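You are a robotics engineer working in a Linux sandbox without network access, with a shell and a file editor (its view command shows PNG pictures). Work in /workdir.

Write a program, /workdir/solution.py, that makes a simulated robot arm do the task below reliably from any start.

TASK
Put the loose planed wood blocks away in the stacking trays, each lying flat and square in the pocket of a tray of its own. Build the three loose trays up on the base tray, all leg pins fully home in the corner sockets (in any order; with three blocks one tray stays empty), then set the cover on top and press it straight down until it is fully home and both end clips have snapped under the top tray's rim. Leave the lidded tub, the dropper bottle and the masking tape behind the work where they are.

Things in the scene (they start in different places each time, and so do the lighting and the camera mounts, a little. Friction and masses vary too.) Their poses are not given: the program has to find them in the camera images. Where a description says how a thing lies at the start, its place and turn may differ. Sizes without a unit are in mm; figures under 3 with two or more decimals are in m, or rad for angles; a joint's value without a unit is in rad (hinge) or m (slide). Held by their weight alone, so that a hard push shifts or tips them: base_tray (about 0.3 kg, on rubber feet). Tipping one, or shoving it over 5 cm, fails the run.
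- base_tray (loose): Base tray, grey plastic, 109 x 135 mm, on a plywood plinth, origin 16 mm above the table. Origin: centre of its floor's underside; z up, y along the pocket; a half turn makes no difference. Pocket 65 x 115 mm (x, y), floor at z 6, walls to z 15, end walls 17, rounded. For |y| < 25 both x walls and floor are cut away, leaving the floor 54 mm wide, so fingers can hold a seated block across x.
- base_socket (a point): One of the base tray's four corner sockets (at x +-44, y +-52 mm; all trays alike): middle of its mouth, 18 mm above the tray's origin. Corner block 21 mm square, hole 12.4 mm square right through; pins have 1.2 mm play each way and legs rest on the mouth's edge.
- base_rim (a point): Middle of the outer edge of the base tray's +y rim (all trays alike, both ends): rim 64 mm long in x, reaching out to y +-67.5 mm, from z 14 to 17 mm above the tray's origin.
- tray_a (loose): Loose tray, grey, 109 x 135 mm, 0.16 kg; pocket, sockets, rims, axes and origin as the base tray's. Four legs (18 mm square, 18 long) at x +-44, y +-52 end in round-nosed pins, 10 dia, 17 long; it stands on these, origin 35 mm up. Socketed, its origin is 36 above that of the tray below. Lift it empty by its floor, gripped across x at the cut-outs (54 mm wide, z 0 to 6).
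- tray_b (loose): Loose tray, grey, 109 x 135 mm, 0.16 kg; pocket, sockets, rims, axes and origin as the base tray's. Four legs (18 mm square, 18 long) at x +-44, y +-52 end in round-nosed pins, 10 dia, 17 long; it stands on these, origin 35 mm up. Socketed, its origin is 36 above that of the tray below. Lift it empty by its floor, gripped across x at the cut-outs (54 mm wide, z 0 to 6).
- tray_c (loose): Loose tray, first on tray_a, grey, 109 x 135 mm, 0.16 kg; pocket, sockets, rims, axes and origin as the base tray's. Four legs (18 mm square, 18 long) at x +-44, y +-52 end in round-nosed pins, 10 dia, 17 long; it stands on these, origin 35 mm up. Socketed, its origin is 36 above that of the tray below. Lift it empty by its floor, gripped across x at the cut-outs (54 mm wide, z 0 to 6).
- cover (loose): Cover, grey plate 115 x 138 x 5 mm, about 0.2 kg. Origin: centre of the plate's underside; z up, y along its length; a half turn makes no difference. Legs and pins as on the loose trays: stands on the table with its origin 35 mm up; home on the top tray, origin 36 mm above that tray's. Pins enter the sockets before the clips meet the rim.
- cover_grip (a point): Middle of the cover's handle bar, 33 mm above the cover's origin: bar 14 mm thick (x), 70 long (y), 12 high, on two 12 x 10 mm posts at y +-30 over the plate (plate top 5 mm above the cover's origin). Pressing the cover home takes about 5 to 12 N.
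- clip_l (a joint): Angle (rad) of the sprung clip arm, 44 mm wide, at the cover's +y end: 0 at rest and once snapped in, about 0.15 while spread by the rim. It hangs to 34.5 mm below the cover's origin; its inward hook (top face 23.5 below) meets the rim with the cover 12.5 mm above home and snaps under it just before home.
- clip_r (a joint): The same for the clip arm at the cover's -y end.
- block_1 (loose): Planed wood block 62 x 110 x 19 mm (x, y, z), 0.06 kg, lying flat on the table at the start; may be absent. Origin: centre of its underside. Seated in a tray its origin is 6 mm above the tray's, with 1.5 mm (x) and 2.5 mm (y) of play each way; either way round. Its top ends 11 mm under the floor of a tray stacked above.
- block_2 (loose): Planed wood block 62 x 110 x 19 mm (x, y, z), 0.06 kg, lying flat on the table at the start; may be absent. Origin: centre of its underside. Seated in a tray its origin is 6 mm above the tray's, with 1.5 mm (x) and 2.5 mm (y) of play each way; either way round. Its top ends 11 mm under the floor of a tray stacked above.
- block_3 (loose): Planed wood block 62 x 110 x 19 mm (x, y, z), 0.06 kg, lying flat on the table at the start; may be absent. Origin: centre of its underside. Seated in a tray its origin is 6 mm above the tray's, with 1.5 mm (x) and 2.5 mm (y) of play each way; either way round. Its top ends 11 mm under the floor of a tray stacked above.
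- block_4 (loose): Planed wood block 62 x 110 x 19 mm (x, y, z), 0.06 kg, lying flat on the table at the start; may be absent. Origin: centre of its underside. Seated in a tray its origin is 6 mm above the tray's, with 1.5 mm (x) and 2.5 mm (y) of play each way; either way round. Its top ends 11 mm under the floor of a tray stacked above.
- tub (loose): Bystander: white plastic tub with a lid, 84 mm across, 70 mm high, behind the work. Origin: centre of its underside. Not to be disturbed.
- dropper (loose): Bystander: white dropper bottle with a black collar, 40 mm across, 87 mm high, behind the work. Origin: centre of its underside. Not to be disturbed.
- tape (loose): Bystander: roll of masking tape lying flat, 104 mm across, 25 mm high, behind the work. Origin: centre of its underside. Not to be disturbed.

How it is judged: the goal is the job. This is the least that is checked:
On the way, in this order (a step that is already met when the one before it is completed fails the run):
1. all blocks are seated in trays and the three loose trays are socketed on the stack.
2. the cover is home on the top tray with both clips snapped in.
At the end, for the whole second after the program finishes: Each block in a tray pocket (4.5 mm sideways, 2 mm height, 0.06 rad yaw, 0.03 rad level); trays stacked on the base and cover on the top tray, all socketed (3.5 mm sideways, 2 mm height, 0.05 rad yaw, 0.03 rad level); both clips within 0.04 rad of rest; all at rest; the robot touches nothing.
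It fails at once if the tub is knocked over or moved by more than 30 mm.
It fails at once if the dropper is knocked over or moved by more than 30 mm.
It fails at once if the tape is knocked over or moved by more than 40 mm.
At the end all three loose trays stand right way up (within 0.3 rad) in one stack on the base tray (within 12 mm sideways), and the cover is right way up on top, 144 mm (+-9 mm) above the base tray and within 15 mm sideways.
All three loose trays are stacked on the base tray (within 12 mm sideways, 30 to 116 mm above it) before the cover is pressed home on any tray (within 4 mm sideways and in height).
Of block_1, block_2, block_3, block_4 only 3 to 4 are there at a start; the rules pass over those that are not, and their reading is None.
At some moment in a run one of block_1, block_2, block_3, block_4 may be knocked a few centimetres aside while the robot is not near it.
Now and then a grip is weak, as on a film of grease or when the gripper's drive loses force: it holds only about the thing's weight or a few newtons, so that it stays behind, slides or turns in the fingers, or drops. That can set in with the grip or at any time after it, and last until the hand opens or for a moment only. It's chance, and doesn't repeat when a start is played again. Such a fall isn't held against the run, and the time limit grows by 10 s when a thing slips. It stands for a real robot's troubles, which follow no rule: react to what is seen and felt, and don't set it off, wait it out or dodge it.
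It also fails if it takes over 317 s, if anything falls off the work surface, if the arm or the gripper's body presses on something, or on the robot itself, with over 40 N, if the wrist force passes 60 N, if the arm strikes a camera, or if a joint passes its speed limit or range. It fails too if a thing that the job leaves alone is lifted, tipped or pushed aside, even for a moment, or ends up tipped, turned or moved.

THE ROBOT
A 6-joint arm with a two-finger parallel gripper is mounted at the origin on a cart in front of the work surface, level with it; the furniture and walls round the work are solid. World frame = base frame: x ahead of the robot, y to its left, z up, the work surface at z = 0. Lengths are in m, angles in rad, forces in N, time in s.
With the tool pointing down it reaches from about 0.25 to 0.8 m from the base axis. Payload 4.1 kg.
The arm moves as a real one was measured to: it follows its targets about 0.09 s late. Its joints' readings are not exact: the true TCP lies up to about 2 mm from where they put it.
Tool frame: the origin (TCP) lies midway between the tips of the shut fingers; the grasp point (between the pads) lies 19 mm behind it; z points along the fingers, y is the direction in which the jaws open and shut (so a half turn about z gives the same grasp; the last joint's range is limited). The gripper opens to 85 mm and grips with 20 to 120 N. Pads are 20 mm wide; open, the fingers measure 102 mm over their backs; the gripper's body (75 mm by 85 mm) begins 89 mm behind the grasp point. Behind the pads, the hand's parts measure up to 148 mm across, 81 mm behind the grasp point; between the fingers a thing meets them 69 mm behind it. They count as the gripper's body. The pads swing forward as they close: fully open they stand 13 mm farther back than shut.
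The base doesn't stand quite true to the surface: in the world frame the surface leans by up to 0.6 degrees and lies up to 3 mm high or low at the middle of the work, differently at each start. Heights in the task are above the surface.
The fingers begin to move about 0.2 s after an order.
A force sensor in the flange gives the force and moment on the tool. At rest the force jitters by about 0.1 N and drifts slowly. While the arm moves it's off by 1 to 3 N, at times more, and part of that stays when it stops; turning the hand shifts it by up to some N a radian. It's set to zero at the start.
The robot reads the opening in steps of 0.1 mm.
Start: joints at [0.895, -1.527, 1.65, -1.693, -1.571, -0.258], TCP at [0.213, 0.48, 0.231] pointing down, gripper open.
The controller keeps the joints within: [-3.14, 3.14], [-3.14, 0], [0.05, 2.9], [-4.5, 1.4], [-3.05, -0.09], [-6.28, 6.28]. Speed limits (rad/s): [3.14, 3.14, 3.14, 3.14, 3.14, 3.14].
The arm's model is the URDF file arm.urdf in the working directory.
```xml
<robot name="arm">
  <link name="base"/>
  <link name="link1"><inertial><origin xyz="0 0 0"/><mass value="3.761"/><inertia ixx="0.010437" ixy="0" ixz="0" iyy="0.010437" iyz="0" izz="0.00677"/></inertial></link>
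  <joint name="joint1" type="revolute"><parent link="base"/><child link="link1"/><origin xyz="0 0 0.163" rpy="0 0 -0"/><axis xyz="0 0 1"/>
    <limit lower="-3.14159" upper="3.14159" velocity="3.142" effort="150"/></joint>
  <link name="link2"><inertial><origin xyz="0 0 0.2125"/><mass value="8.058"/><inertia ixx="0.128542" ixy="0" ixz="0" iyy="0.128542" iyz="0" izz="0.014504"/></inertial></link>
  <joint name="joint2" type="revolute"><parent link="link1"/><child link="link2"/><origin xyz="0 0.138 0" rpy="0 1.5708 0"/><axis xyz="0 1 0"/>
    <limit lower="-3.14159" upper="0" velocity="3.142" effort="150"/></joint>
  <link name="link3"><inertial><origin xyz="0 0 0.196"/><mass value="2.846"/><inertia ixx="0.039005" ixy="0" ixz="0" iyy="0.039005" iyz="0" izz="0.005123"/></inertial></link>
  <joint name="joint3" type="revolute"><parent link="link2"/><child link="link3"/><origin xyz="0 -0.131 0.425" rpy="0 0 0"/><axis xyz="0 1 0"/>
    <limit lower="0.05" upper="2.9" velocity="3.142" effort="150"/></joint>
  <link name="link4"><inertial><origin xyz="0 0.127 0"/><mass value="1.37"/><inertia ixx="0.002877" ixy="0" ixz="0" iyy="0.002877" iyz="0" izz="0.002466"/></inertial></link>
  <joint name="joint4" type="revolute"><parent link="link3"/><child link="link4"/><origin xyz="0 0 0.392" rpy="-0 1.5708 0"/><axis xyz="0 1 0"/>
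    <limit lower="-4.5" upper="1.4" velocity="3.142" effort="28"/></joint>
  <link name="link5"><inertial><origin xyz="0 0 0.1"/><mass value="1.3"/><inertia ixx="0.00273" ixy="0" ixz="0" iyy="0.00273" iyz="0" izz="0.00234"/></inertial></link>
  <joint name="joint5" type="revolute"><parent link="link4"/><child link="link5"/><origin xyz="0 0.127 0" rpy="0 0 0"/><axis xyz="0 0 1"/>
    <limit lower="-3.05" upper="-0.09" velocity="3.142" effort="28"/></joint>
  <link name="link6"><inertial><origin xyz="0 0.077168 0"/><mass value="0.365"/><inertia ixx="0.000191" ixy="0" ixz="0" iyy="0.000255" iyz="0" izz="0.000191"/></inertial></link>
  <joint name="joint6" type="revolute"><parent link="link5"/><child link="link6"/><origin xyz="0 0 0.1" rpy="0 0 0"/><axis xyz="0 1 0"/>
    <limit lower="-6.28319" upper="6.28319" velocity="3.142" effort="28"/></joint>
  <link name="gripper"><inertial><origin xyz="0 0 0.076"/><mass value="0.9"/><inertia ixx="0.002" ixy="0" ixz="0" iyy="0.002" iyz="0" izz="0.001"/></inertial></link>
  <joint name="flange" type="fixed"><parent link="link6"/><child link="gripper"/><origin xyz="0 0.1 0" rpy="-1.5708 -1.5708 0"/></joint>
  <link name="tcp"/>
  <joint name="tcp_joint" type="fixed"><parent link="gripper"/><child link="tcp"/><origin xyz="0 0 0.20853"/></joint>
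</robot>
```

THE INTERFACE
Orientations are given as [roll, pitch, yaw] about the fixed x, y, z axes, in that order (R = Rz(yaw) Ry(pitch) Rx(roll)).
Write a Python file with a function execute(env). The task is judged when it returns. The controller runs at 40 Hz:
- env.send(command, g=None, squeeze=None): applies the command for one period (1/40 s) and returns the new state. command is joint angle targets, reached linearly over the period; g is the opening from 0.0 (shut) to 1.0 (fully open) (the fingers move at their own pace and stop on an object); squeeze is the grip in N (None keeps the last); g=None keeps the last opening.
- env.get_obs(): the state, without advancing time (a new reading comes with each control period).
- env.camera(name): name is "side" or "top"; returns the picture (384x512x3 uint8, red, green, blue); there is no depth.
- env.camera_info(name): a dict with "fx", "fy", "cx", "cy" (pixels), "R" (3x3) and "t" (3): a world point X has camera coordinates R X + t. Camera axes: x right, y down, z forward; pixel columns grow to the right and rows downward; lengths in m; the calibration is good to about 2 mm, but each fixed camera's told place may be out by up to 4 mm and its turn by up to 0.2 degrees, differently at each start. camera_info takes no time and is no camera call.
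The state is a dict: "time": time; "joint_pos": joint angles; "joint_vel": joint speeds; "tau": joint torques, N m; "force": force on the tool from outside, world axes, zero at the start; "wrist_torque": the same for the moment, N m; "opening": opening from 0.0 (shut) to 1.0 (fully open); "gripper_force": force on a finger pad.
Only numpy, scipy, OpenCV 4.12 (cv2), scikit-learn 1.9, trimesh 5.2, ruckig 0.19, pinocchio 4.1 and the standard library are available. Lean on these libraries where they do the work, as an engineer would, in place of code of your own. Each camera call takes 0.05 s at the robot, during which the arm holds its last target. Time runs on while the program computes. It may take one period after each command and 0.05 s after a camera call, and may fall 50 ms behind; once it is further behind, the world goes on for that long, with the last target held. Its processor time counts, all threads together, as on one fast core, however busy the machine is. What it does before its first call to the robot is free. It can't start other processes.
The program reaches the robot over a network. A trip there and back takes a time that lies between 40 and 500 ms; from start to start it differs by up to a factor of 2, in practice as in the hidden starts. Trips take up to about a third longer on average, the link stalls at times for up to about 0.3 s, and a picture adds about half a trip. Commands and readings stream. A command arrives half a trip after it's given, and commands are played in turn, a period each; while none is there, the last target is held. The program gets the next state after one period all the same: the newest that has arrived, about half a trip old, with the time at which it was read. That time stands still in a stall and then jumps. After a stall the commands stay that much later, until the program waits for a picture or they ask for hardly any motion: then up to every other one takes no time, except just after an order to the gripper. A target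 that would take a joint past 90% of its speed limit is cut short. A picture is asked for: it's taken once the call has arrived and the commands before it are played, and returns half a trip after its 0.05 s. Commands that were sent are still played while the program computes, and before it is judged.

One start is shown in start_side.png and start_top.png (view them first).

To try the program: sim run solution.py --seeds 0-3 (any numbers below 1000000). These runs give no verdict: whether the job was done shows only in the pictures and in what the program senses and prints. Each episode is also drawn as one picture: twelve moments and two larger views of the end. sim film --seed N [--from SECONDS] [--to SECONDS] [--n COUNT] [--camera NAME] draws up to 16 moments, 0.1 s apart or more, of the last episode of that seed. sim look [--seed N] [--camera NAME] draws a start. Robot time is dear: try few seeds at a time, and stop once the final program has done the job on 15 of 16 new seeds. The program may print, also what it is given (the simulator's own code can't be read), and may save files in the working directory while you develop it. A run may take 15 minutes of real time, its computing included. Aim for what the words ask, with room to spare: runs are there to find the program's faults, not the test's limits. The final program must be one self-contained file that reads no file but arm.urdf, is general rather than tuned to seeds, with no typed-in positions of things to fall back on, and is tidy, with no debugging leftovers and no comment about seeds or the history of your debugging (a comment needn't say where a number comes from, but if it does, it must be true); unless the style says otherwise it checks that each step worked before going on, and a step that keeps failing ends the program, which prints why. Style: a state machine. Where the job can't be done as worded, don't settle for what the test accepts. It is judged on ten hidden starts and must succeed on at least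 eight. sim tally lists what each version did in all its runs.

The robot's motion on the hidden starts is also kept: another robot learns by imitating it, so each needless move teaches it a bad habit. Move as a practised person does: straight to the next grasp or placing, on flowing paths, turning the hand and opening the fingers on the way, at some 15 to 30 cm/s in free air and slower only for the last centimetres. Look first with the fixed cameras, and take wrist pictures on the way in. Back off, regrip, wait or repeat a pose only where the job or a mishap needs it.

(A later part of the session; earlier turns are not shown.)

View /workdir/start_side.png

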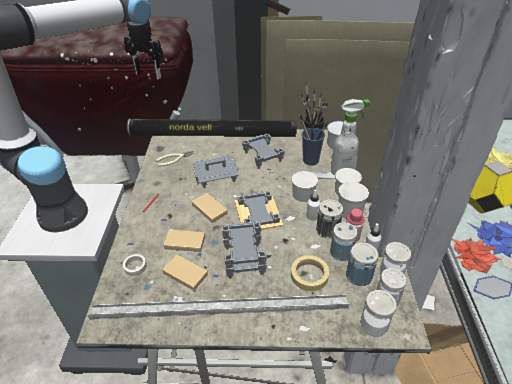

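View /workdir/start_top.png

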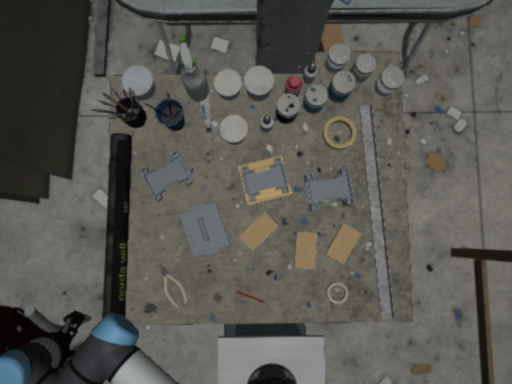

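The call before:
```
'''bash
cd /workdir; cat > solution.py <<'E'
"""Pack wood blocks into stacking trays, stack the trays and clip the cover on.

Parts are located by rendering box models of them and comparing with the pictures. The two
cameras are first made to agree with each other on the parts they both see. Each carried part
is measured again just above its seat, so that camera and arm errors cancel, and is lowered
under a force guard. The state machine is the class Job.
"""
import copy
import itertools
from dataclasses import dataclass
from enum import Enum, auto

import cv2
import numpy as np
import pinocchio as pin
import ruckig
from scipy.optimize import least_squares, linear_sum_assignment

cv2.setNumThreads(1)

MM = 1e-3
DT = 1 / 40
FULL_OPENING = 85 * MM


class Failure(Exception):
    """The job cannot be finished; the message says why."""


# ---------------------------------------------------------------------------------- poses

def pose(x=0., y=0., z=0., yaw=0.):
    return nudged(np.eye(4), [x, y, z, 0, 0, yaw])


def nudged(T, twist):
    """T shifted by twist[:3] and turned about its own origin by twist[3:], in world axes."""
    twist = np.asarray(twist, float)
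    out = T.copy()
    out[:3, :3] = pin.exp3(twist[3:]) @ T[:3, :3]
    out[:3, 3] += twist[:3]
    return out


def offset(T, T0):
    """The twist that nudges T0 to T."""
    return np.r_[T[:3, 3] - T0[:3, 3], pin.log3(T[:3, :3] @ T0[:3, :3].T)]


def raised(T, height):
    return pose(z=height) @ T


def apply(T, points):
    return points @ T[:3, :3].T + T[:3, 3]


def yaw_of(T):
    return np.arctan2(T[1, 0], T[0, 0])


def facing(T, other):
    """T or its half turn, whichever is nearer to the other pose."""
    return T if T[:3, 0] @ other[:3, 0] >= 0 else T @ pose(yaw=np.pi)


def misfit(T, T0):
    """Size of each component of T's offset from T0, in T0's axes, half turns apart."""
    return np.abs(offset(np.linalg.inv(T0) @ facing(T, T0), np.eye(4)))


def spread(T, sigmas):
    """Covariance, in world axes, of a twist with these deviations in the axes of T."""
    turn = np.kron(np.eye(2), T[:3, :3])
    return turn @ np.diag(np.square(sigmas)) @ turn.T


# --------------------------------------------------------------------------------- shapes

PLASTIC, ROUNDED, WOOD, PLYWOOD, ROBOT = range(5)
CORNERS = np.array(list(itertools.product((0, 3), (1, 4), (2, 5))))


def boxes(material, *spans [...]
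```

            xy = x[15:].reshape(-1, 2)
            points = np.c_[xy, centres[0][:, 2] + x[12] + (xy - middle) @ x[13:15]]
            pixels = np.ravel([view.camera.corrected(twist).project(points) - uv for
                               view, twist, uv in zip(views, x[:12].reshape(2, 6), seen)]) / .1
            return np.r_[pixels / (1 + (pixels / 3) ** 2) ** .25, x[:15] / sigmas]

        x = least_squares(residuals, np.r_[np.zeros(15), centres[0][:, :2].ravel()], x_scale=MM).x
        self.plane = np.r_[x[12] - middle @ x[13:15], x[13:15]]
        for view, twist in zip(views, x[:12].reshape(2, 6)):
            view.camera = view.camera.corrected(twist)
        for part, xy, *estimates in zip(self.parts, x[15:].reshape(-1, 2), *fits):
            yaw = np.angle(sum(np.exp(1j * yaw_of(p.T)) for p in estimates))
            part.T = self.standing(part.kind, pose(*xy, 0, yaw))

    # The stack

    def stack(self):
        """The base tray and the parts seated on it, from the bottom up."""
        members, tray = [self.base], self.base
        while tray:
            seated = [part for part in self.parts if part not in members and
                      (misfit(part.T, tray.T @ pose(z=part.kind.seat)) < SEAT_TOLERANCE).all()]
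            members += sorted(seated, key=lambda part: part.kind.seat)
            tray = next((part for part in seated if part.kind is TRAY), None)
        return members

    def top_tray(self):
        return [part for part in self.stack() if part.kind in (BASE, TRAY)][-1]

    def loose(self):
        stack = self.stack()
        return [part for part in self.parts if part not in stack]

    def exposed(self):
        """The parts that no tray or cover is stacked on."""
        stack = self.stack()
        top = stack[-1] if stack[-1].kind is COVER else self.top_tray()
        return stack[stack.index(top):] + self.loose()

    def seat(self, kind, near):
        """Where the next part of this kind goes, turned the nearer way round."""
        return facing(self.top_tray().T @ pose(z=kind.seat), near)

    # Following the parts

    def _matches(self, views, parts, absent, fine=3, margin=7):
        others = self.bodies(but=[*parts, *absent])
        matches = [Match(view, [p.body for p in parts], others, fine, margin) for view in views]
        return [match for match in matches if match.visible > MIN_VISIBLE]

    def visibility(self, camera, robot, part):
        view = View(camera, camera.plate, robot)
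        return Match(view, [part.body], self.bodies(but=[part]), fine=1).visible

    def check(self, views, parts, absent=()):
        """Refine the poses of the parts that can be seen; return those that are not there."""
        missing = []
        for part in parts:
            matches = self._matches(views, [part], [*absent, *missing])
            if matches:
                T = fit(matches, part.T, sliding(part.T, 3 * MM, .05), (1.5, *FINE))
                if agree(matches) and misfit(T, part.T)[:2].max() < 8 * MM:
                    part.T = T
                else:
                    missing.append(part)
        return missing

    def follow_stack(self, views, absent):
        """Allow for the whole stack having been shoved."""
        stack = [part for part in self.stack() if part not in absent]
        matches = self._matches(views, stack, absent, fine=2, margin=12)
        T = fit(matches, self.base.T, sliding(self.base.T, .02, .2), (3., 3., *COARSE, 0.))
        if matches and agree(matches):
            shove = T @ np.linalg.inv(self.base.T)
            for part in stack:
                part.T = shove @ part.T

    def _guesses(self, part, view, others, lifts):
        """Poses at which the picture shows more of the part's colour than is accounted for."""
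        camera, kind = view.camera, part.kind
        cue = 0 if kind is BLOCK else 1
        materials = (WOOD, PLYWOOD, ROBOT) if kind is BLOCK else (PLASTIC, ROUNDED, ROBOT)
        shown = (camera.shades(others + view.robot).astype(int) - 1) // 2
        expected = np.where(shown < 0, colour_cues(camera, camera.plate)[cue],
                            np.isin(shown, materials))
        evidence = np.where(shown == ROBOT, .5,
                            colour_cues(camera, view.image)[cue] * (1 - .5 * expected))
        level = kind.rest + kind.face
        for _, xy, yaw in Response(plan_view(camera, evidence, level), kind).peaks(3, .03):
            for lift in lifts:
                x, y, _ = camera.slide(np.r_[xy, level], level + lift)
                yield raised(self.standing(kind, pose(x, y, 0, yaw)), lift)

    def find(self, part, views, absent, anywhere):
        """Search for a part flat on the table or, if `anywhere`, at any height and slant."""
        others = self.bodies(but=[part, *absent])

        def refined(T, prior, softenings, fine):
            matches = self._matches(views, [Part(part.kind, T)], [part, *absent], fine, 10)
            T = fit(matches, T, prior, softenings)
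            return sum(match.gain for match in matches), T, matches

        def best(trials, count=1):
            return sorted(trials, key=lambda trial: -trial[0])[:count]

        starts = [self.standing(part.kind, part.T)]
        starts += [T for view in views for T in self._guesses(part, view, others, [0.])]
        (_, T, _), = best(refined(T, sliding(T, .03, .5), (3., *COARSE), 1) for T in starts)
        gain, T, matches = refined(T, sliding(T, .01, .2), (1., *FINE), 3)
        if anywhere:
            free = np.diag(np.square([.03] * 3 + [.4] * 3))
            lifts = np.arange(0, self.top_tray().T[2, 3] + .04, .012)
            starts = [part.T, *self._guesses(part, views[0], others, lifts)]
            rough = best((refined(S, free, (3., 3., *COARSE), 1) for S in starts), 3)
            slants = [[0, 0, 0, a, b, 0] for a, b in ((0, 0), (.3, 0), (-.3, 0), (0, .3), (0, -.3))]
            (_, S, _), = best(refined(nudged(S, slant), free, 2 * COARSE, 2)
                              for _, S, _ in rough for slant in slants)
            slanted = refined(S, free, 2 * FINE, 3)
            if slanted[0] > 1.03 * gain:
                gain, T, matches = slanted
        found = bool(matches) and agree(matches) and T[2, 2] > .7
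        if found:
            part.T = T
        return found

    # Room to move

    def nearest(self, points, but):
        """The least gap between the points and any part, and that part."""
        return min(((part.gap(points), part) for part in self.parts if part not in but),
                   key=lambda pair: pair[0])

    def height_over_table(self, points):
        return (points[:, 2] - self.plane[0] - points[:, :2] @ self.plane[1:]).min()

    def skyline(self, xy, radius, but):
        """Height of the tallest part within the radius of each of the places."""
        height = np.zeros(len(xy))
        for part in self.parts:
            if part not in but:
                local = (xy - part.T[:2, 3]) @ pose(yaw=yaw_of(part.T))[:2, :2]
                beside = np.linalg.norm(np.maximum(np.abs(local) - part.kind.half_size, 0), axis=1)
                height = np.maximum(height, (beside < radius) * part.outline[:, 2].max())
        return height


# ------------------------------------------------------------------------------------ arm

SPEED, ACCELERATION, JERK = .28, .9, 7.
TURN_PER_METRE = 6.     # rad of turning that take as long as a metre of travel
BUMP_FORCE = 15.


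def progress(distance):
    """Share of a jerk-limited move that is done after each control period."""
    if distance < 1e-5:
        return np.ones(1)
    move, trajectory = ruckig.InputParameter(1), ruckig.Trajectory(1)
    move.current_position, move.target_position = [0.], [distance]
    move.max_velocity, move.max_acceleration, move.max_jerk = [SPEED], [ACCELERATION], [JERK]
    ruckig.Ruckig(1).calculate(move, trajectory)
    times = np.linspace(0, trajectory.duration, int(trajectory.duration / DT) + 2)[1:]
    return np.array([trajectory.at_time(t)[0][0] for t in times]) / distance


def extent(twist):
    return max(np.linalg.norm(twist[:3]), np.linalg.norm(twist[3:]) / TURN_PER_METRE)


def straight(start, goal):
    twist = offset(goal, start)
    return [nudged(start, share * twist) for share in progress(extent(twist))]


def arch(start, goal, lowest):
    """Poses of a rise, a crossing and a descent that overlap as far as there is room.

    lowest(xy, stray) is the least TCP height at places that are `stray` from the nearer end.
    """
    twist = offset(goal, start) * [1, 1, 0, 1, 1, 1]
    across = progress(extent(twist))
    sweep = np.linalg.norm(twist[:2]) + .09 * np.linalg.norm(twist[3:])
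    stray = np.minimum(across, 1 - across) * sweep
    floor = np.where(stray > 2 * MM, lowest(start[:2, 3] + np.outer(across, twist[:2]), stray), -1)
    apex = max(start[2, 3], goal[2, 3], floor.max())
    rise, fall = apex - start[2, 3], apex - goal[2, 3]
    up, down = rise * progress(rise), fall * progress(fall)

    def at(profile, steps):
        return np.r_[0, profile][np.clip(steps + 1, 0, len(profile))]

    steps = np.arange(len(across))
    cross_at = next(k for k in itertools.count()
                    if (start[2, 3] + at(up, steps + k) > floor - 1e-6).all())
    fall_at = next(k for k in itertools.count(len(across) - len(down))
                   if (start[2, 3] + at(up, steps + cross_at) - at(down, steps - k)
                       > floor - 1e-6).all()) + cross_at
    fall_at = max(fall_at, 0)
    steps = np.arange(max(len(up), cross_at + len(across), fall_at + len(down)))
    return [raised(nudged(start, share * twist), height) for share, height in
            zip(at(across, steps - cross_at), at(up, steps) - at(down, steps - fall_at))]


class Arm:
    """Cartesian motion of the TCP in the cameras' frame."""

    def __init__(self, env):
        self.env = env
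        self.model = pin.buildModelFromUrdf('arm.urdf')
        self.data = self.model.createData()
        self.tcp = self.model.getFrameId('tcp')
        self.state = env.get_obs()
        self.q = self.last_q = np.array(self.state['joint_pos'])
        self.bias = np.zeros(3)     # where the cameras see the TCP, less where the joints put it
        self.opening, self.squeeze = FULL_OPENING, None

    def _frame(self, q, frame):
        pin.framesForwardKinematics(self.model, self.data, q)
        return pose(*self.bias) @ self.data.oMf[frame].homogeneous

    @property
    def target(self):
        return self._frame(self.q, self.tcp)

    @property
    def measured(self):
        return self._frame(np.array(self.state['joint_pos']), self.tcp)

    @property
    def gap(self):
        return self.state['opening'] * FULL_OPENING

    def bodies(self):
        links = [(shape, self._frame(self.q, self.model.getFrameId(name)))
                 for name, shape in LINK_SHAPES.items()]
        return links + [(hand_shape(self.gap), self.target)]

    def easier_turn(self, T):
        """T or its half turn, whichever the wrist reaches sooner and within its range."""
        def cost(option):
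            turn = offset(option, self.target)[5]
            return abs(turn) + 10 * (abs(self.q[5] - turn) > 4.6)
        return min(T, T @ pose(yaw=np.pi), key=cost)

    def _send(self, q):
        self.last_q, self.q = self.q, q
        self.state = self.env.send(q, g=self.opening / FULL_OPENING, squeeze=self.squeeze)

    def step(self, T):
        q = self.q
        for _ in range(3):
            J = pin.computeFrameJacobian(self.model, self.data, q, self.tcp,
                                         pin.LOCAL_WORLD_ALIGNED)
            q = q + np.linalg.solve(J, offset(T, self._frame(q, self.tcp)))
        if np.abs(q - self.q).max() > 2.8 * DT:
            raise Failure('the path leaves the reach of the arm')
        self._send(q)

    def hold(self, seconds):
        for _ in range(round(seconds / DT)):
            self._send(self.q)

    def follow(self, path, opening=None, alarm=lambda: False):
        """Run along the poses, setting the fingers half way; False after a bump or an alarm."""
        rest_force = np.array(self.state['force'])
        for i, T in enumerate(path):
            if opening is not None and i >= len(path) // 2:
                self.opening = opening
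            self.step(T)
            if np.linalg.norm(self.state['force'] - rest_force) > BUMP_FORCE:
                self._relieve()
                return False
            if alarm():
                pace = self.q - self.last_q
                for share in np.linspace(1, 0, 10)[1:]:
                    self._send(self.q + share * pace)
                return False
        return True

    def _relieve(self):
        """Return to where the arm was when it met resistance."""
        for T in straight(self.target, self.measured):
            self.step(T)

    def lower(self, goal, free, force_limit, lead, past=np.inf, extra=0.):
        """Go down to the goal, or `extra` beyond, until something pushes back.

        The readings come late and contacts are stiff, so after the first `free` of the way the
        command stays within `lead` of the measured pose, until that has gone `past` the last
        place of possible contact. Returns how far short of the goal it was resisted, or None.
        """
        start, rest_force = self.target, self.state['force'][2]
        twist, down = offset(goal, start), np.r_[-goal[:3, 2] * np.sign(goal[2, 2]), 0, 0, 0]
        length = twist @ down
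        aside = twist - length * down
        depth = speed = 0.
        for k in range(round(20 / DT)):
            reached = offset(self.measured, start) @ down
            if self.state['force'][2] - rest_force > force_limit:
                break
            if depth > length + extra - .2 * MM:
                return None
            allowed = np.inf if reached > past else max(free, reached + lead)
            speed = np.clip((min(allowed, length + extra) - depth) / .1, 0, speed + .2 * DT)
            depth += speed * DT
            share = .5 - .5 * np.cos(np.pi * min((k + 1) * DT / .4, 1))
            self.step(nudged(start, share * aside + depth * down))
        self._relieve()
        return length - reached


# ---------------------------------------------------------------------------- state machine

HOVER_GAP = 14 * MM         # between a carried part and the tray below while it is measured
LOOK_HEIGHT = 35 * MM       # above a block's grasp while its place is confirmed
SAFE_GAP = 5 * MM
MAX_SHIFT = 8 * MM          # off-centre grip with which the fingers still fit the cut-outs
MAX_MISHAPS = 5
TIME_LIMIT = 305.


class State(Enum):
    SURVEY = auto()
    CHOOSE = auto()
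    APPROACH = auto()
    GRASP = auto()
    CARRY = auto()
    ALIGN = auto()
    INSERT = auto()
    PRESS = auto()
    RELEASE = auto()
    SET_DOWN = auto()
    REVIEW = auto()
    INSPECT = auto()
    DONE = auto()


@dataclass
class Grasp:
    part: Part
    T: np.ndarray       # the TCP in the part's frame
    opening: float
    gap: float          # room between the hand and the nearest obstacle
    obstacle: Part


class Job:
    """Each state is a method that does one step, checks it and returns the next state."""

    def __init__(self, env):
        self.env, self.arm = env, Arm(env)
        self.cameras = {name: Camera(name, env.camera_info(name)) for name in ('top', 'side')}
        self.out_of_view = self.arm.target
        self.bias_covariance = (3 * MM) ** 2 * np.eye(2)
        self.scene = self.grasp = None
        self.to_stack = True        # False while a part is only being moved out of the way
        self.in_hand = None         # pose of the held part in the TCP frame
        self.grip_gap = self.picked_at = None
        self.jams = self.mishaps = self.most_stacked = 0

    def run(self):
        state = State.SURVEY
        while state is not State.DONE:
            if self.arm.state['time'] > TIME_LIMIT:
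                raise Failure('time has run out')
            state = getattr(self, state.name.lower())()

    # Helpers

    @property
    def part(self):
        return self.grasp.part

    def mishap(self, what, then):
        print(f"{self.arm.state['time']:.1f} s: {what}")
        self.mishaps += 1
        if self.mishaps > MAX_MISHAPS:
            raise Failure(f'this step keeps failing, last because {what}')
        return then

    def look(self, name):
        image = self.env.camera(name)
        self.arm.state = self.env.get_obs()
        if name == 'side':
            image = cv2.GaussianBlur(image, (0, 0), .6)     # takes out its sharpening halo
        return View(self.cameras[name], image, self.arm.bodies())

    def lost_grip(self):
        return self.arm.gap < self.grip_gap - 5 * MM

    def hand_for(self, T):
        """The TCP pose that puts the held part at T."""
        return T @ np.linalg.inv(self.in_hand)

    def travel(self, goal, opening=None):
        """Arch over whatever lies between here and the goal, watching a held part."""
        start, held = self.arm.target, self.in_hand is not None
        radius, hang = 65 * MM, 0.
        if held:
            outline = apply(self.in_hand, corners(self.part.kind.shape))
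            radius = np.linalg.norm(outline[:, :2], axis=1).max() + 10 * MM
            hang = max(outline[:, 2].max(), 0)

        def lowest(xy, stray):
            parts = self.scene.skyline(xy, radius, [self.part] if held else []) + CRUISE_MARGIN
            return np.maximum(parts, CRUISE_HEIGHT * np.minimum(stray / .04, 1)) + hang

        return self.arm.follow(arch(start, goal, lowest), opening,
                               lambda: held and self.lost_grip())

    def let_go(self):
        self.arm.opening = min(self.part.kind.width + 18 * MM, FULL_OPENING)
        self.in_hand = None
        self.arm.hold(.3)

    def grasp_options(self, part):
        """Ways to take the part, best first, each with the room it leaves."""
        kind, scene = part.kind, self.scene
        burden, above = scene.nearest(apply(part.T, kind.top_points), [part])
        shifts = (0, 8, -8, 22, -22, 38, -38) if kind is BLOCK else (0, 8, -8)
        for shift, lift, play in itertools.product(shifts, (0, 4), (22, 16, 10)):
            T = np.array([[0, 1, 0, 0], [1, 0, 0, shift * MM],
                          [0, 0, -1, kind.tips + lift * MM - pad_retreat(kind.width)],
                          [0, 0, 0, 1]])
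            opening = kind.width + play * MM
            points = apply(part.T @ T, face_points(hand_shape(opening), 5))
            gap, obstacle = scene.nearest(points, [part]) if burden > -MM else (burden, above)
            swing = pad_retreat(opening) - pad_retreat(kind.width)
            if scene.height_over_table(points) - swing > 2 * MM:
                yield Grasp(part, T, opening, gap, obstacle)
            if burden <= -MM:
                return

    def best_grasp(self, parts):
        """The first roomy, central grasp on any of the parts, or else the best one there is."""
        tried = []
        for part in parts:
            for grasp in self.grasp_options(part):
                if grasp.gap > SAFE_GAP and abs(grasp.T[1, 3]) <= MAX_SHIFT:
                    return grasp
                tried.append(grasp)
        if not tried:
            raise Failure(f'the {parts[0].kind.name} lies so that it cannot be gripped')
        return max(tried, key=lambda g: (g.gap > MM and abs(g.T[1, 3]) <= MAX_SHIFT,
                                         min(g.gap, SAFE_GAP)))

    def measure_held(self, view):
        """Pose of the held part, or None if it cannot be made out.

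        One camera cannot tell height from distance, so the height is taken from the arm unless
        the part is further off than the arm's bias explains: then it has slid down in the grip.
        """
        expected = self.arm.target @ self.in_hand
        # The fingers centre the part across, but along it the bias at the pick is carried over.
        effect = np.eye(2) - np.outer(expected[:2, 1], self.picked_at[:2, 1])
        scatter = effect @ self.bias_covariance @ effect.T + MM ** 2 * np.eye(2)

        def trial(T, slide, pitch, softenings):
            prior = spread(T, [1e-5, 1e-5, slide, pitch, .004, .006])
            prior[:2, :2] += scatter * (4 if slide < MM else 1)
            match = Match(view, [(self.part.kind.shape, T)], self.scene.bodies(but=[self.part]))
            return fit([match], T, prior, softenings), match

        T, match = trial(expected, .1 * MM, .01, COARSE + FINE)
        error = offset(T, expected)
        if (agree([match]) and error[:2] @ np.linalg.solve(scatter, error[:2]) < 12
                and misfit(T, expected)[3] < .03):
            gain = self.bias_covariance @ effect.T @ np.linalg.inv(scatter)
            self.arm.bias[:2] += gain @ error[:2]
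            self.bias_covariance += (.4 * MM) ** 2 * np.eye(2) - gain @ effect @ self.bias_covariance
            return T
        pivot = self.arm.target @ pose(z=-15 * MM)
        starts = [raised(nudged(pivot, np.r_[0, 0, 0, pitch * expected[:3, 0]]), -slide)
                  @ np.linalg.inv(pivot) @ expected
                  for slide in (0, 10 * MM) for pitch in (0, .25, -.25, .6, -.6)]
        T, match = max((trial(S, .02, .3, 2 * COARSE + FINE) for S in starts),
                       key=lambda result: result[1].gain)
        return T if agree([match]) else None

    # States

    def survey(self):
        """Find all parts with both cameras."""
        views = [self.look(name) for name in self.cameras]
        self.scene = Scene(views)
        self.cameras = {view.camera.name: view.camera for view in views}
        if self.scene.check(views, self.scene.exposed()):
            return self.mishap('the cameras disagree on where the parts are', State.SURVEY)
        return State.CHOOSE

    def choose(self):
        """Decide from the scene which part to move next, and how to grip it."""
        scene = self.scene
        stack, loose, top = scene.stack(), scene.loose(), scene.top_tray()
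        if len(stack) > self.most_stacked + 1:
            self.most_stacked, self.mishaps = len(stack) - 1, 0
        if not loose:
            return State.INSPECT
        order = (BLOCK, TRAY, COVER) if stack[-1] is top else (TRAY, COVER)
        wanted = next((kind for kind in order if any(p.kind is kind for p in loose)), None)
        if wanted is None or stack[-1].kind is COVER:
            raise Failure('a part is left over with no place for it')
        rim = apply(top.T, top.kind.top_points)
        parts = ([part for part in loose if part.gap(rim) < 0]
                 or [part for part in loose if part.kind is wanted])
        # The nearest go first, while the stack is still too low to be in the hand's way.
        parts.sort(key=lambda part: np.linalg.norm(part.T[:2, 3] - top.T[:2, 3]))
        grasp = self.best_grasp(parts)
        if grasp.gap < MM and grasp.obstacle in loose:
            grasp = self.best_grasp([grasp.obstacle])
        if grasp.gap < MM:
            raise Failure(f'there is no room to grip the {grasp.part.kind.name}')
        self.grasp, self.jams = grasp, 0
        self.to_stack = grasp.part in parts and grasp.part.kind is wanted and (
            abs(grasp.T[1, 3]) <= MAX_SHIFT)
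        return State.APPROACH

    def approach(self):
        """Bring the open fingers round the part; a block may have been knocked, so look first."""
        arm, scene, part = self.arm, self.scene, self.part
        goal = arm.easier_turn(part.T @ self.grasp.T)
        above = goal @ pose(z=-LOOK_HEIGHT)
        careful = self.grasp.gap < SAFE_GAP or part.T[2, 2] < .998
        if not self.travel(above if careful or part.kind is BLOCK else goal, self.grasp.opening):
            return self.mishap('the hand bumped into something', State.REVIEW)
        if part.kind is BLOCK:
            view, before = self.look('side'), part.T
            missing = scene.check([view], scene.exposed())
            if not all(p.kind is BLOCK and scene.find(p, [view], missing, False) for p in missing):
                return self.mishap(f'a {missing[0].kind.name} is out of place', State.REVIEW)
            if missing or misfit(part.T, before)[:2].max() > 3 * MM:
                return self.mishap('a block has been knocked aside', State.CHOOSE)
            careful |= scene.visibility(view.camera, view.robot, part) <= MIN_VISIBLE
            goal = facing(part.T @ self.grasp.T, goal)
        if careful:
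            arrived = arm.lower(goal, LOOK_HEIGHT - 20 * MM, 5., 2.5 * MM) is None
        else:
            arrived = arm.follow(straight(arm.target, goal))
        return State.GRASP if arrived else self.mishap('the fingers met something', State.REVIEW)

    def grasp_part(self):
        """Close the fingers, and use the time to check the stack."""
        arm, scene, part = self.arm, self.scene, self.part
        arm.opening, arm.squeeze = 0., part.kind.squeeze
        arm.hold(2 * DT)
        missing = []
        if part.kind is not BLOCK:
            robot, stack = arm.bodies(), scene.stack()
            name = max(self.cameras, key=lambda name: (1.5 if name == 'side' else 1)
                       * scene.visibility(self.cameras[name], robot, stack[-1]))
            missing = scene.check([self.look(name)], [p for p in scene.exposed() if p in stack])
            missing += [p for p in stack if p not in scene.stack()]
        gaps = []
        for _ in range(round(2.5 / DT)):
            arm.hold(DT)
            gaps.append((arm.state['time'], arm.gap))
            earlier = [gap for time, gap in gaps if time < gaps[-1][0] - .06]
            if earlier and earlier[-1] < min(arm.gap + .3 * MM, self.grasp.opening - 3 * MM):
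                break
        if missing:
            return self.mishap(f'the stacked {missing[0].kind.name} is out of place', State.REVIEW)
        if abs(arm.gap - part.kind.width + MM) > 4 * MM:
            return self.mishap(f'the fingers missed the {part.kind.name}', State.REVIEW)
        hand = arm.measured
        self.in_hand = np.linalg.inv(hand) @ part.T
        self.grip_gap, self.picked_at = arm.gap, part.T
        if not self.to_stack:
            return State.SET_DOWN
        entered = misfit(part.T, scene.seat(part.kind, part.T))
        if part.kind is COVER and entered[:2].max() < 4 * MM and entered[2] < 14 * MM:
            return State.PRESS
        return State.CARRY

    def carry(self):
        """Take the part to just above its seat."""
        kind = self.part.kind
        hover = self.scene.seat(kind, self.part.T) @ pose(z=kind.entry + HOVER_GAP)
        goal = min((self.hand_for(T) for T in (hover, hover @ pose(yaw=np.pi))),
                   key=lambda T: -T[:3, 0] @ self.arm.easier_turn(T)[:3, 0])
        if self.travel(goal):
            return State.ALIGN
        if self.lost_grip():
            return self.mishap(f'the {kind.name} slipped out of the fingers', State.REVIEW)
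        return self.mishap(f'the {kind.name} bumped into something', State.SET_DOWN)

    def align(self):
        """Measure how the part really hangs over its seat."""
        arm, kind = self.arm, self.part.kind
        arm.hold(.1)
        view = self.look('side')
        if self.lost_grip():
            return self.mishap(f'the {kind.name} slipped out of the fingers', State.REVIEW)
        before, T = self.in_hand, self.measure_held(view)
        if T is None:
            return self.mishap(f'the {kind.name} has shifted in the fingers', State.SET_DOWN)
        self.in_hand = np.linalg.inv(arm.target) @ T
        if misfit(self.in_hand, before)[3] > .2:
            return self.mishap(f'the {kind.name} has turned in the fingers', State.SET_DOWN)
        hover = self.scene.seat(kind, T) @ pose(z=kind.entry + HOVER_GAP)
        error = misfit(T, hover)
        if error[2] > 4 * MM or error[3] > .03:
            arm.follow(straight(arm.target, self.hand_for(hover)))
            return self.mishap(f'the {kind.name} has slid in the fingers', State.ALIGN)
        return State.PRESS if kind is COVER else State.INSERT

    def _over_seat(self):
        """The TCP pose that seats the held part, and the free way down before it meets the tray."""
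        T = self.arm.target @ self.in_hand
        seat = self.scene.seat(self.part.kind, T)
        return self.hand_for(seat), T[2, 3] - seat[2, 3] - self.part.kind.entry

    def _jammed(self):
        """Lift a part that has caught on the tray clear, to measure it again or to regrip it."""
        kind = self.part.kind
        self.jams += 1
        goal, _ = self._over_seat()
        self.arm.follow(straight(self.arm.target, raised(goal, kind.entry + HOVER_GAP)))
        return self.mishap(f'the {kind.name} caught on the tray below',
                           State.ALIGN if self.jams < 2 else State.SET_DOWN)

    def insert(self):
        """Lower a block into the pocket, or a tray into the sockets."""
        goal, free = self._over_seat()
        short = self.arm.lower(goal, free, 8., 4 * MM, past=free + 6 * MM)
        return State.RELEASE if short is None or short < 4 * MM else self._jammed()

    def press(self):
        """Push the cover past its clips until it stands hard on the top tray."""
        goal, free = self._over_seat()
        short = self.arm.lower(goal, free, 18., 3.5 * MM, extra=COVER.tips)
        return State.RELEASE if short is None or short < 3 * MM else self._jammed()

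    def release(self):
        self.part.T = self.scene.seat(self.part.kind, self.arm.target @ self.in_hand)
        self.let_go()
        return State.CHOOSE

    def set_down(self):
        """Put the held part on a place that was clear at the start, to be gripped afresh."""
        arm, scene, part = self.arm, self.scene, self.part
        reach = face_points(hand_shape(FULL_OPENING), 5) * [1, 1, -1]

        def merit(T):
            points = np.vstack([part.kind.top_points * [1, 1, 0], reach[:, [1, 0, 2]]])
            room = scene.nearest(apply(T, points), [part])[0]
            return min(room, 10 * MM), -np.linalg.norm(T[:2, 3] - arm.target[:2, 3])

        spots = [scene.standing(part.kind, spot.T) for spot in scene.clear_spots
                 if part.kind is BLOCK or spot.kind is not BLOCK]
        spot = facing(max(spots, key=merit), arm.target @ self.in_hand)
        if self.travel(self.hand_for(raised(spot, 25 * MM))):
            arm.lower(self.hand_for(spot), 8 * MM, 3., 2.5 * MM)
        part.T = arm.target @ self.in_hand
        self.let_go()
        return State.REVIEW

    def review(self):
        """After a mishap: open, rise and find the parts, moving out of view if that is needed."""
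        arm, scene = self.arm, self.scene
        self.let_go()
        top = scene.skyline(arm.target[None, :2, 3], 65 * MM, [])[0] + CRUISE_MARGIN
        arm.follow(straight(arm.target, raised(arm.target, max(top - arm.target[2, 3], 0))))
        for anywhere in False, True:
            if anywhere:
                self.travel(arm.easier_turn(self.out_of_view))
            arm.hold(.1)
            views = [self.look(name) for name in self.cameras]
            missing = [self.part]
            scene.follow_stack(views, missing)
            missing += scene.check(views, [p for p in scene.exposed() if p not in missing], missing)
            for part in [p for p in missing if p is not scene.base]:
                if scene.find(part, views, missing, anywhere):
                    missing.remove(part)
            missing = [p for p in missing if p is self.part or scene.check(views, [p])]
            if not missing:
                return State.CHOOSE
        return self.mishap(f'the {missing[0].kind.name} is not to be found upright', State.REVIEW)

    def inspect(self):
        """Lift the hand clear and confirm that the cover sits home."""
        arm, scene = self.arm, self.scene
        cover = scene.stack()[-1]
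        clear = cover.outline[:, 2].max() + 40 * MM - arm.target[2, 3]
        arm.follow(straight(arm.target, raised(arm.target, max(clear, 0))))
        matches = [Match(self.look('side'), [cover.body], scene.bodies(but=[cover]))]
        T = fit(matches, cover.T, spread(cover.T, [MM, MM, .01, .05, .05, .02]), COARSE + FINE)
        if agree(matches) and (misfit(T, cover.T)[2:5] < [3 * MM, .03, .03]).all():
            return State.DONE
        return self.mishap('the cover is not home', State.REVIEW)


def execute(env):
    try:
        Job(env).run()
        print('Done: the blocks are packed, the trays stacked and the cover is home.')
    except Failure as failure:
        print(f'Stopped: {failure}.')
E
sed -i 's/    GRASP = auto()/    GRIP = auto()/; s/State.GRASP/State.GRIP/; s/def grasp_part(self)/def grip(self)/' solution.py
cat > dev/t6.py <<'E'
import sys,pickle,time,glob; sys.path.insert(0,'.')
from solution import *
import solution as S
np.set_printoptions(precision=2,suppress=True,linewidth=200)
class Env:
    def __init__(s,d): s.d=d
    def get_obs(s): return dict(joint_pos=np.array([0.895, -1.527, 1.65, -1.693, -1.571, -0.258]),time=0,opening=1,force=np.zeros(3))
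    def camera_info(s,n): return s.d[n+'_info']
    def camera(s,n): return s.d[n][0]
oa=S.agree; MM_=[]
def ag(ms): MM_.append('/'.join('%.2f'%m.mismatch for m in ms)); return oa(ms)
S.agree=ag
ol=S.linear_sum_assignment
def ls(a,m):
    r,c=ol(a,m); a=np.array(a); best=a[r,c].sum(); alt=[]
    for i,j in zip(r,c):
        b=a.copy(); b[i,j]=-99; r2,c2=ol(b,m); alt.append(best-b[r2,c2].sum())
    MM_.append('margin %.1f'%min(alt)); return r,c
S.linear_sum_assignment=ls
for f in sorted(glob.glob('data/c*.pkl')):
    j=Job(Env(pickle.load(open(f,'rb')))); t=time.time(); MM_.clear()
    st=j.survey(); t1=time.time(); j.choose()
    print(f,st.name,'%.2f %.2f'%(t1-t,time.time()-t1),' '.join(MM_),'gaps',[round(next(j.grasp_options(p)).gap*1e3) for p in j.scene.loose()])
E
OMP_NUM_THREADS=1 python dev/t6.py
cat > dev/t7.py <<'E'
import sys,pickle; sys.path.insert(0,'.')
from solution import *
d=pickle.load(open('data/probe_1799216059.pkl','rb'))
class E:
    def get_obs(s): return d['log'][0][2]
arm=Arm(E()); rows=[]
for n in('side','top'):
    tiles=[]
    for nn,im,o,k in d['pics'][2:]:
        if nn!=n: continue
        arm.q=o['joint_pos']; arm.state=o
        c=Camera(n,d['info'][n]); u,v=c.project(arm.target[:3,3]).astype(int)
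        r=60 if n=='side' else 80
        lo=np.array([u-r,max(v-r-25,0)]); cv=Canvas(c,lo,lo+2*r,4 if n=='side' else 3); sh=cv.render(arm.bodies())[1]
        t=cv2.resize(im[cv.crop][...,::-1],(480,480),interpolation=cv2.INTER_CUBIC)
        t[cv2.Canny((sh>0).astype(np.uint8)*255,50,100)>0]=(0,0,255); tiles.append(t)
    tiles.append(tiles[0]*0); rows+=[np.hstack(tiles[:4]),np.hstack(tiles[4:8])]
cv2.imwrite('/tmp/a.png',np.vstack(rows[:3]))
E
python dev/t7.py
```

View /tmp/a.png

```text
0.0 s: the cameras disagree on where the parts are
data/c0.pkl SURVEY 2.93 0.01 margin 1.2 0.10/0.13 0.05/0.08 0.05/0.12 0.03/0.08 0.03/0.08 0.26/0.24 0.22/0.11 1.02/0.33 0.12 gaps [37, 36, 14, 14, 21, 67, 58, -22]
0.0 s: the cameras disagree on where the parts are
data/c1.pkl SURVEY 3.11 0.02 margin 0.2 0.09/0.11 0.06/0.06 0.04/0.07 0.04/0.08 0.07/0.07 0.23/0.24 0.99/0.47 0.94/0.69 0.11 gaps [-1, 36, 39, 59, 21, 117, 47, -21]
data/c10.pkl CHOOSE 3.13 0.02 margin 0.9 0.11/0.13 0.03/0.10 0.05/0.09 0.04/0.08 0.04/0.08 0.25/0.14 0.31/0.15 0.20/0.25 0.19 gaps [59, 61, 9, 47, 56, 21, 82, -22]
0.0 s: the cameras disagree on where the parts are
data/c11.pkl SURVEY 2.66 0.01 margin 0.5 0.09/0.12 0.07/0.07 0.07/0.09 0.04/0.06 0.07/0.26 0.24/0.11 1.06/0.37 0.11 gaps [30, 39, 58, 80, 21, 65, -22]
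0.0 s: the cameras disagree on where the parts are
data/c12.pkl SURVEY 2.67 0.01 margin 0.2 0.11/0.13 0.04/0.07 0.02/0.05 0.03/0.06 0.07/0.09 0.74/0.78 0.28/0.24 0.47/0.86 0.15 gaps [34, 19, 24, 27, 56, 21, 126, -22]
data/c13.pkl CHOOSE 2.67 0.01 margin 0.7 0.09/0.11 0.05/0.06 0.02/0.06 0.03/0.06 0.31/0.32 0.17/0.09 0.15/0.26 0.16 gaps [44, 28, 25, 21, 23, 39, -22]
0.0 s: the cameras disagree on where the parts are
data/c14.pkl SURVEY 2.80 0.01 margin 1.3 0.14/0.13 0.05/0.14 0.03/0.11 0.04/0.12 0.04/0.11 0.21/0.11 0.30/0.21 0.97/0.33 0.18 gaps [15, 29, 31, 20, 52, 21, 81, -22]
data/c15.pkl CHOOSE 2.74 0.01 margin 0.2 0.07/0.15 0.04/0.06 0.03/0.07 0.04/0.08 0.08/0.21 0.23/0.20 0.05/0.24 0.14 gaps [88, 61, 43, 51, 21, 88, -22]
0.0 s: the cameras disagree on where the parts are
data/c16.pkl SURVEY 2.77 0.01 margin 0.6 0.12/0.19 0.05/0.08 0.06/0.09 0.04/0.08 0.47/0.18 0.17/0.17 1.10/0.39 0.20 gaps [27, 45, 5, 21, 87, 159, -22]
0.0 s: the cameras disagree on where the parts are
data/c17.pkl SURVEY 2.80 0.01 margin 0.1 0.19/0.13 0.05/0.08 0.03/0.07 0.03/0.04 0.04/0.08 0.29/0.17 0.40/0.18 0.34/0.57 0.19 gaps [14, 14, 40, 17, 21, 91, 46, -22]
data/c18.pkl CHOOSE 2.84 0.01 margin 0.2 0.10/0.13 0.06/0.09 0.05/0.08 0.03/0.06 0.04/0.09 0.18/0.21 0.33/0.18 0.21/0.14 0.20 gaps [1, 9, 38, 26, 56, 21, 64, -22]
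data/c19.pkl CHOOSE 3.15 0.02 margin 0.6 0.15/0.13 0.04/0.10 0.02/0.06 0.03/0.10 0.04/0.10 0.20/0.11 0.40/0.23 0.34/0.08 0.22 gaps [26, 21, 29, 15, 66, 21, 64, -22]
0.0 s: the cameras disagree on where the parts are
data/c2.pkl SURVEY 2.51 0.02 margin 0.4 0.11/0.15 0.05/0.07 0.03/0.07 0.03/0.06 0.30/0.16 0.35/0.15 1.00/0.40 0.20 gaps [16, 44, 19, 39, 21, 94, -22]
0.0 s: the cameras disagree on where the parts are
data/c3.pkl SURVEY 2.60 0.02 margin 1.0 0.14/0.20 0.04/0.08 0.05/0.10 0.05/0.06 0.13/0.14 0.35/0.20 1.11/0.37 0.24 gaps [55, 45, 44, 67, 21, 165, -21]
data/c4.pkl CHOOSE 2.97 0.24 margin 0.4 0.12/0.16 0.05/0.08 0.06/0.07 0.03/0.06 0.05/0.07 0.18/0.15 0.30/0.19 0.13/0.17 0.13 gaps [7, 6, -2, 16, 63, 21, 37, -22]
0.0 s: the cameras disagree on where the parts are
data/c5.pkl SURVEY 2.50 0.02 margin 0.8 0.08/0.21 0.05/0.08 0.02/0.10 0.05/0.09 0.10/0.16 0.34/0.19 1.02/0.38 0.26 gaps [-2, 53, 68, 74, 21, 123, -22]
0.0 s: the cameras disagree on where the parts are
data/c6.pkl SURVEY 2.76 0.02 margin 0.3 0.12/0.14 0.04/0.06 0.03/0.06 0.04/0.07 0.10/0.12 0.36/0.13 0.99/0.39 0.19 gaps [50, -2, 27, 54, 21, 135, -22]
0.0 s: the cameras disagree on where the parts are
data/c7.pkl SURVEY 2.75 0.01 margin 0.6 0.08/0.15 0.03/0.07 0.04/0.08 0.03/0.08 0.03/0.09 0.13/0.21 0.34/0.19 1.03/0.39 0.26 gaps [19, 21, 16, 37, 55, 21, 77, -22]
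data/c8.pkl CHOOSE 2.91 0.02 margin 1.2 0.16/0.22 0.05/0.08 0.04/0.07 0.03/0.06 0.04/0.08 0.19/0.20 0.22/0.15 0.06/0.24 0.14 gaps [25, 11, 31, 23, 24, 21, 51, -22]
data/c9.pkl CHOOSE 2.74 0.01 margin 0.6 0.07/0.19 0.03/0.06 0.03/0.08 0.04/0.08 0.05/0.16 0.36/0.26 0.07/0.24 0.15 gaps [39, 40, 54, 43, 21, 80, -21]
```

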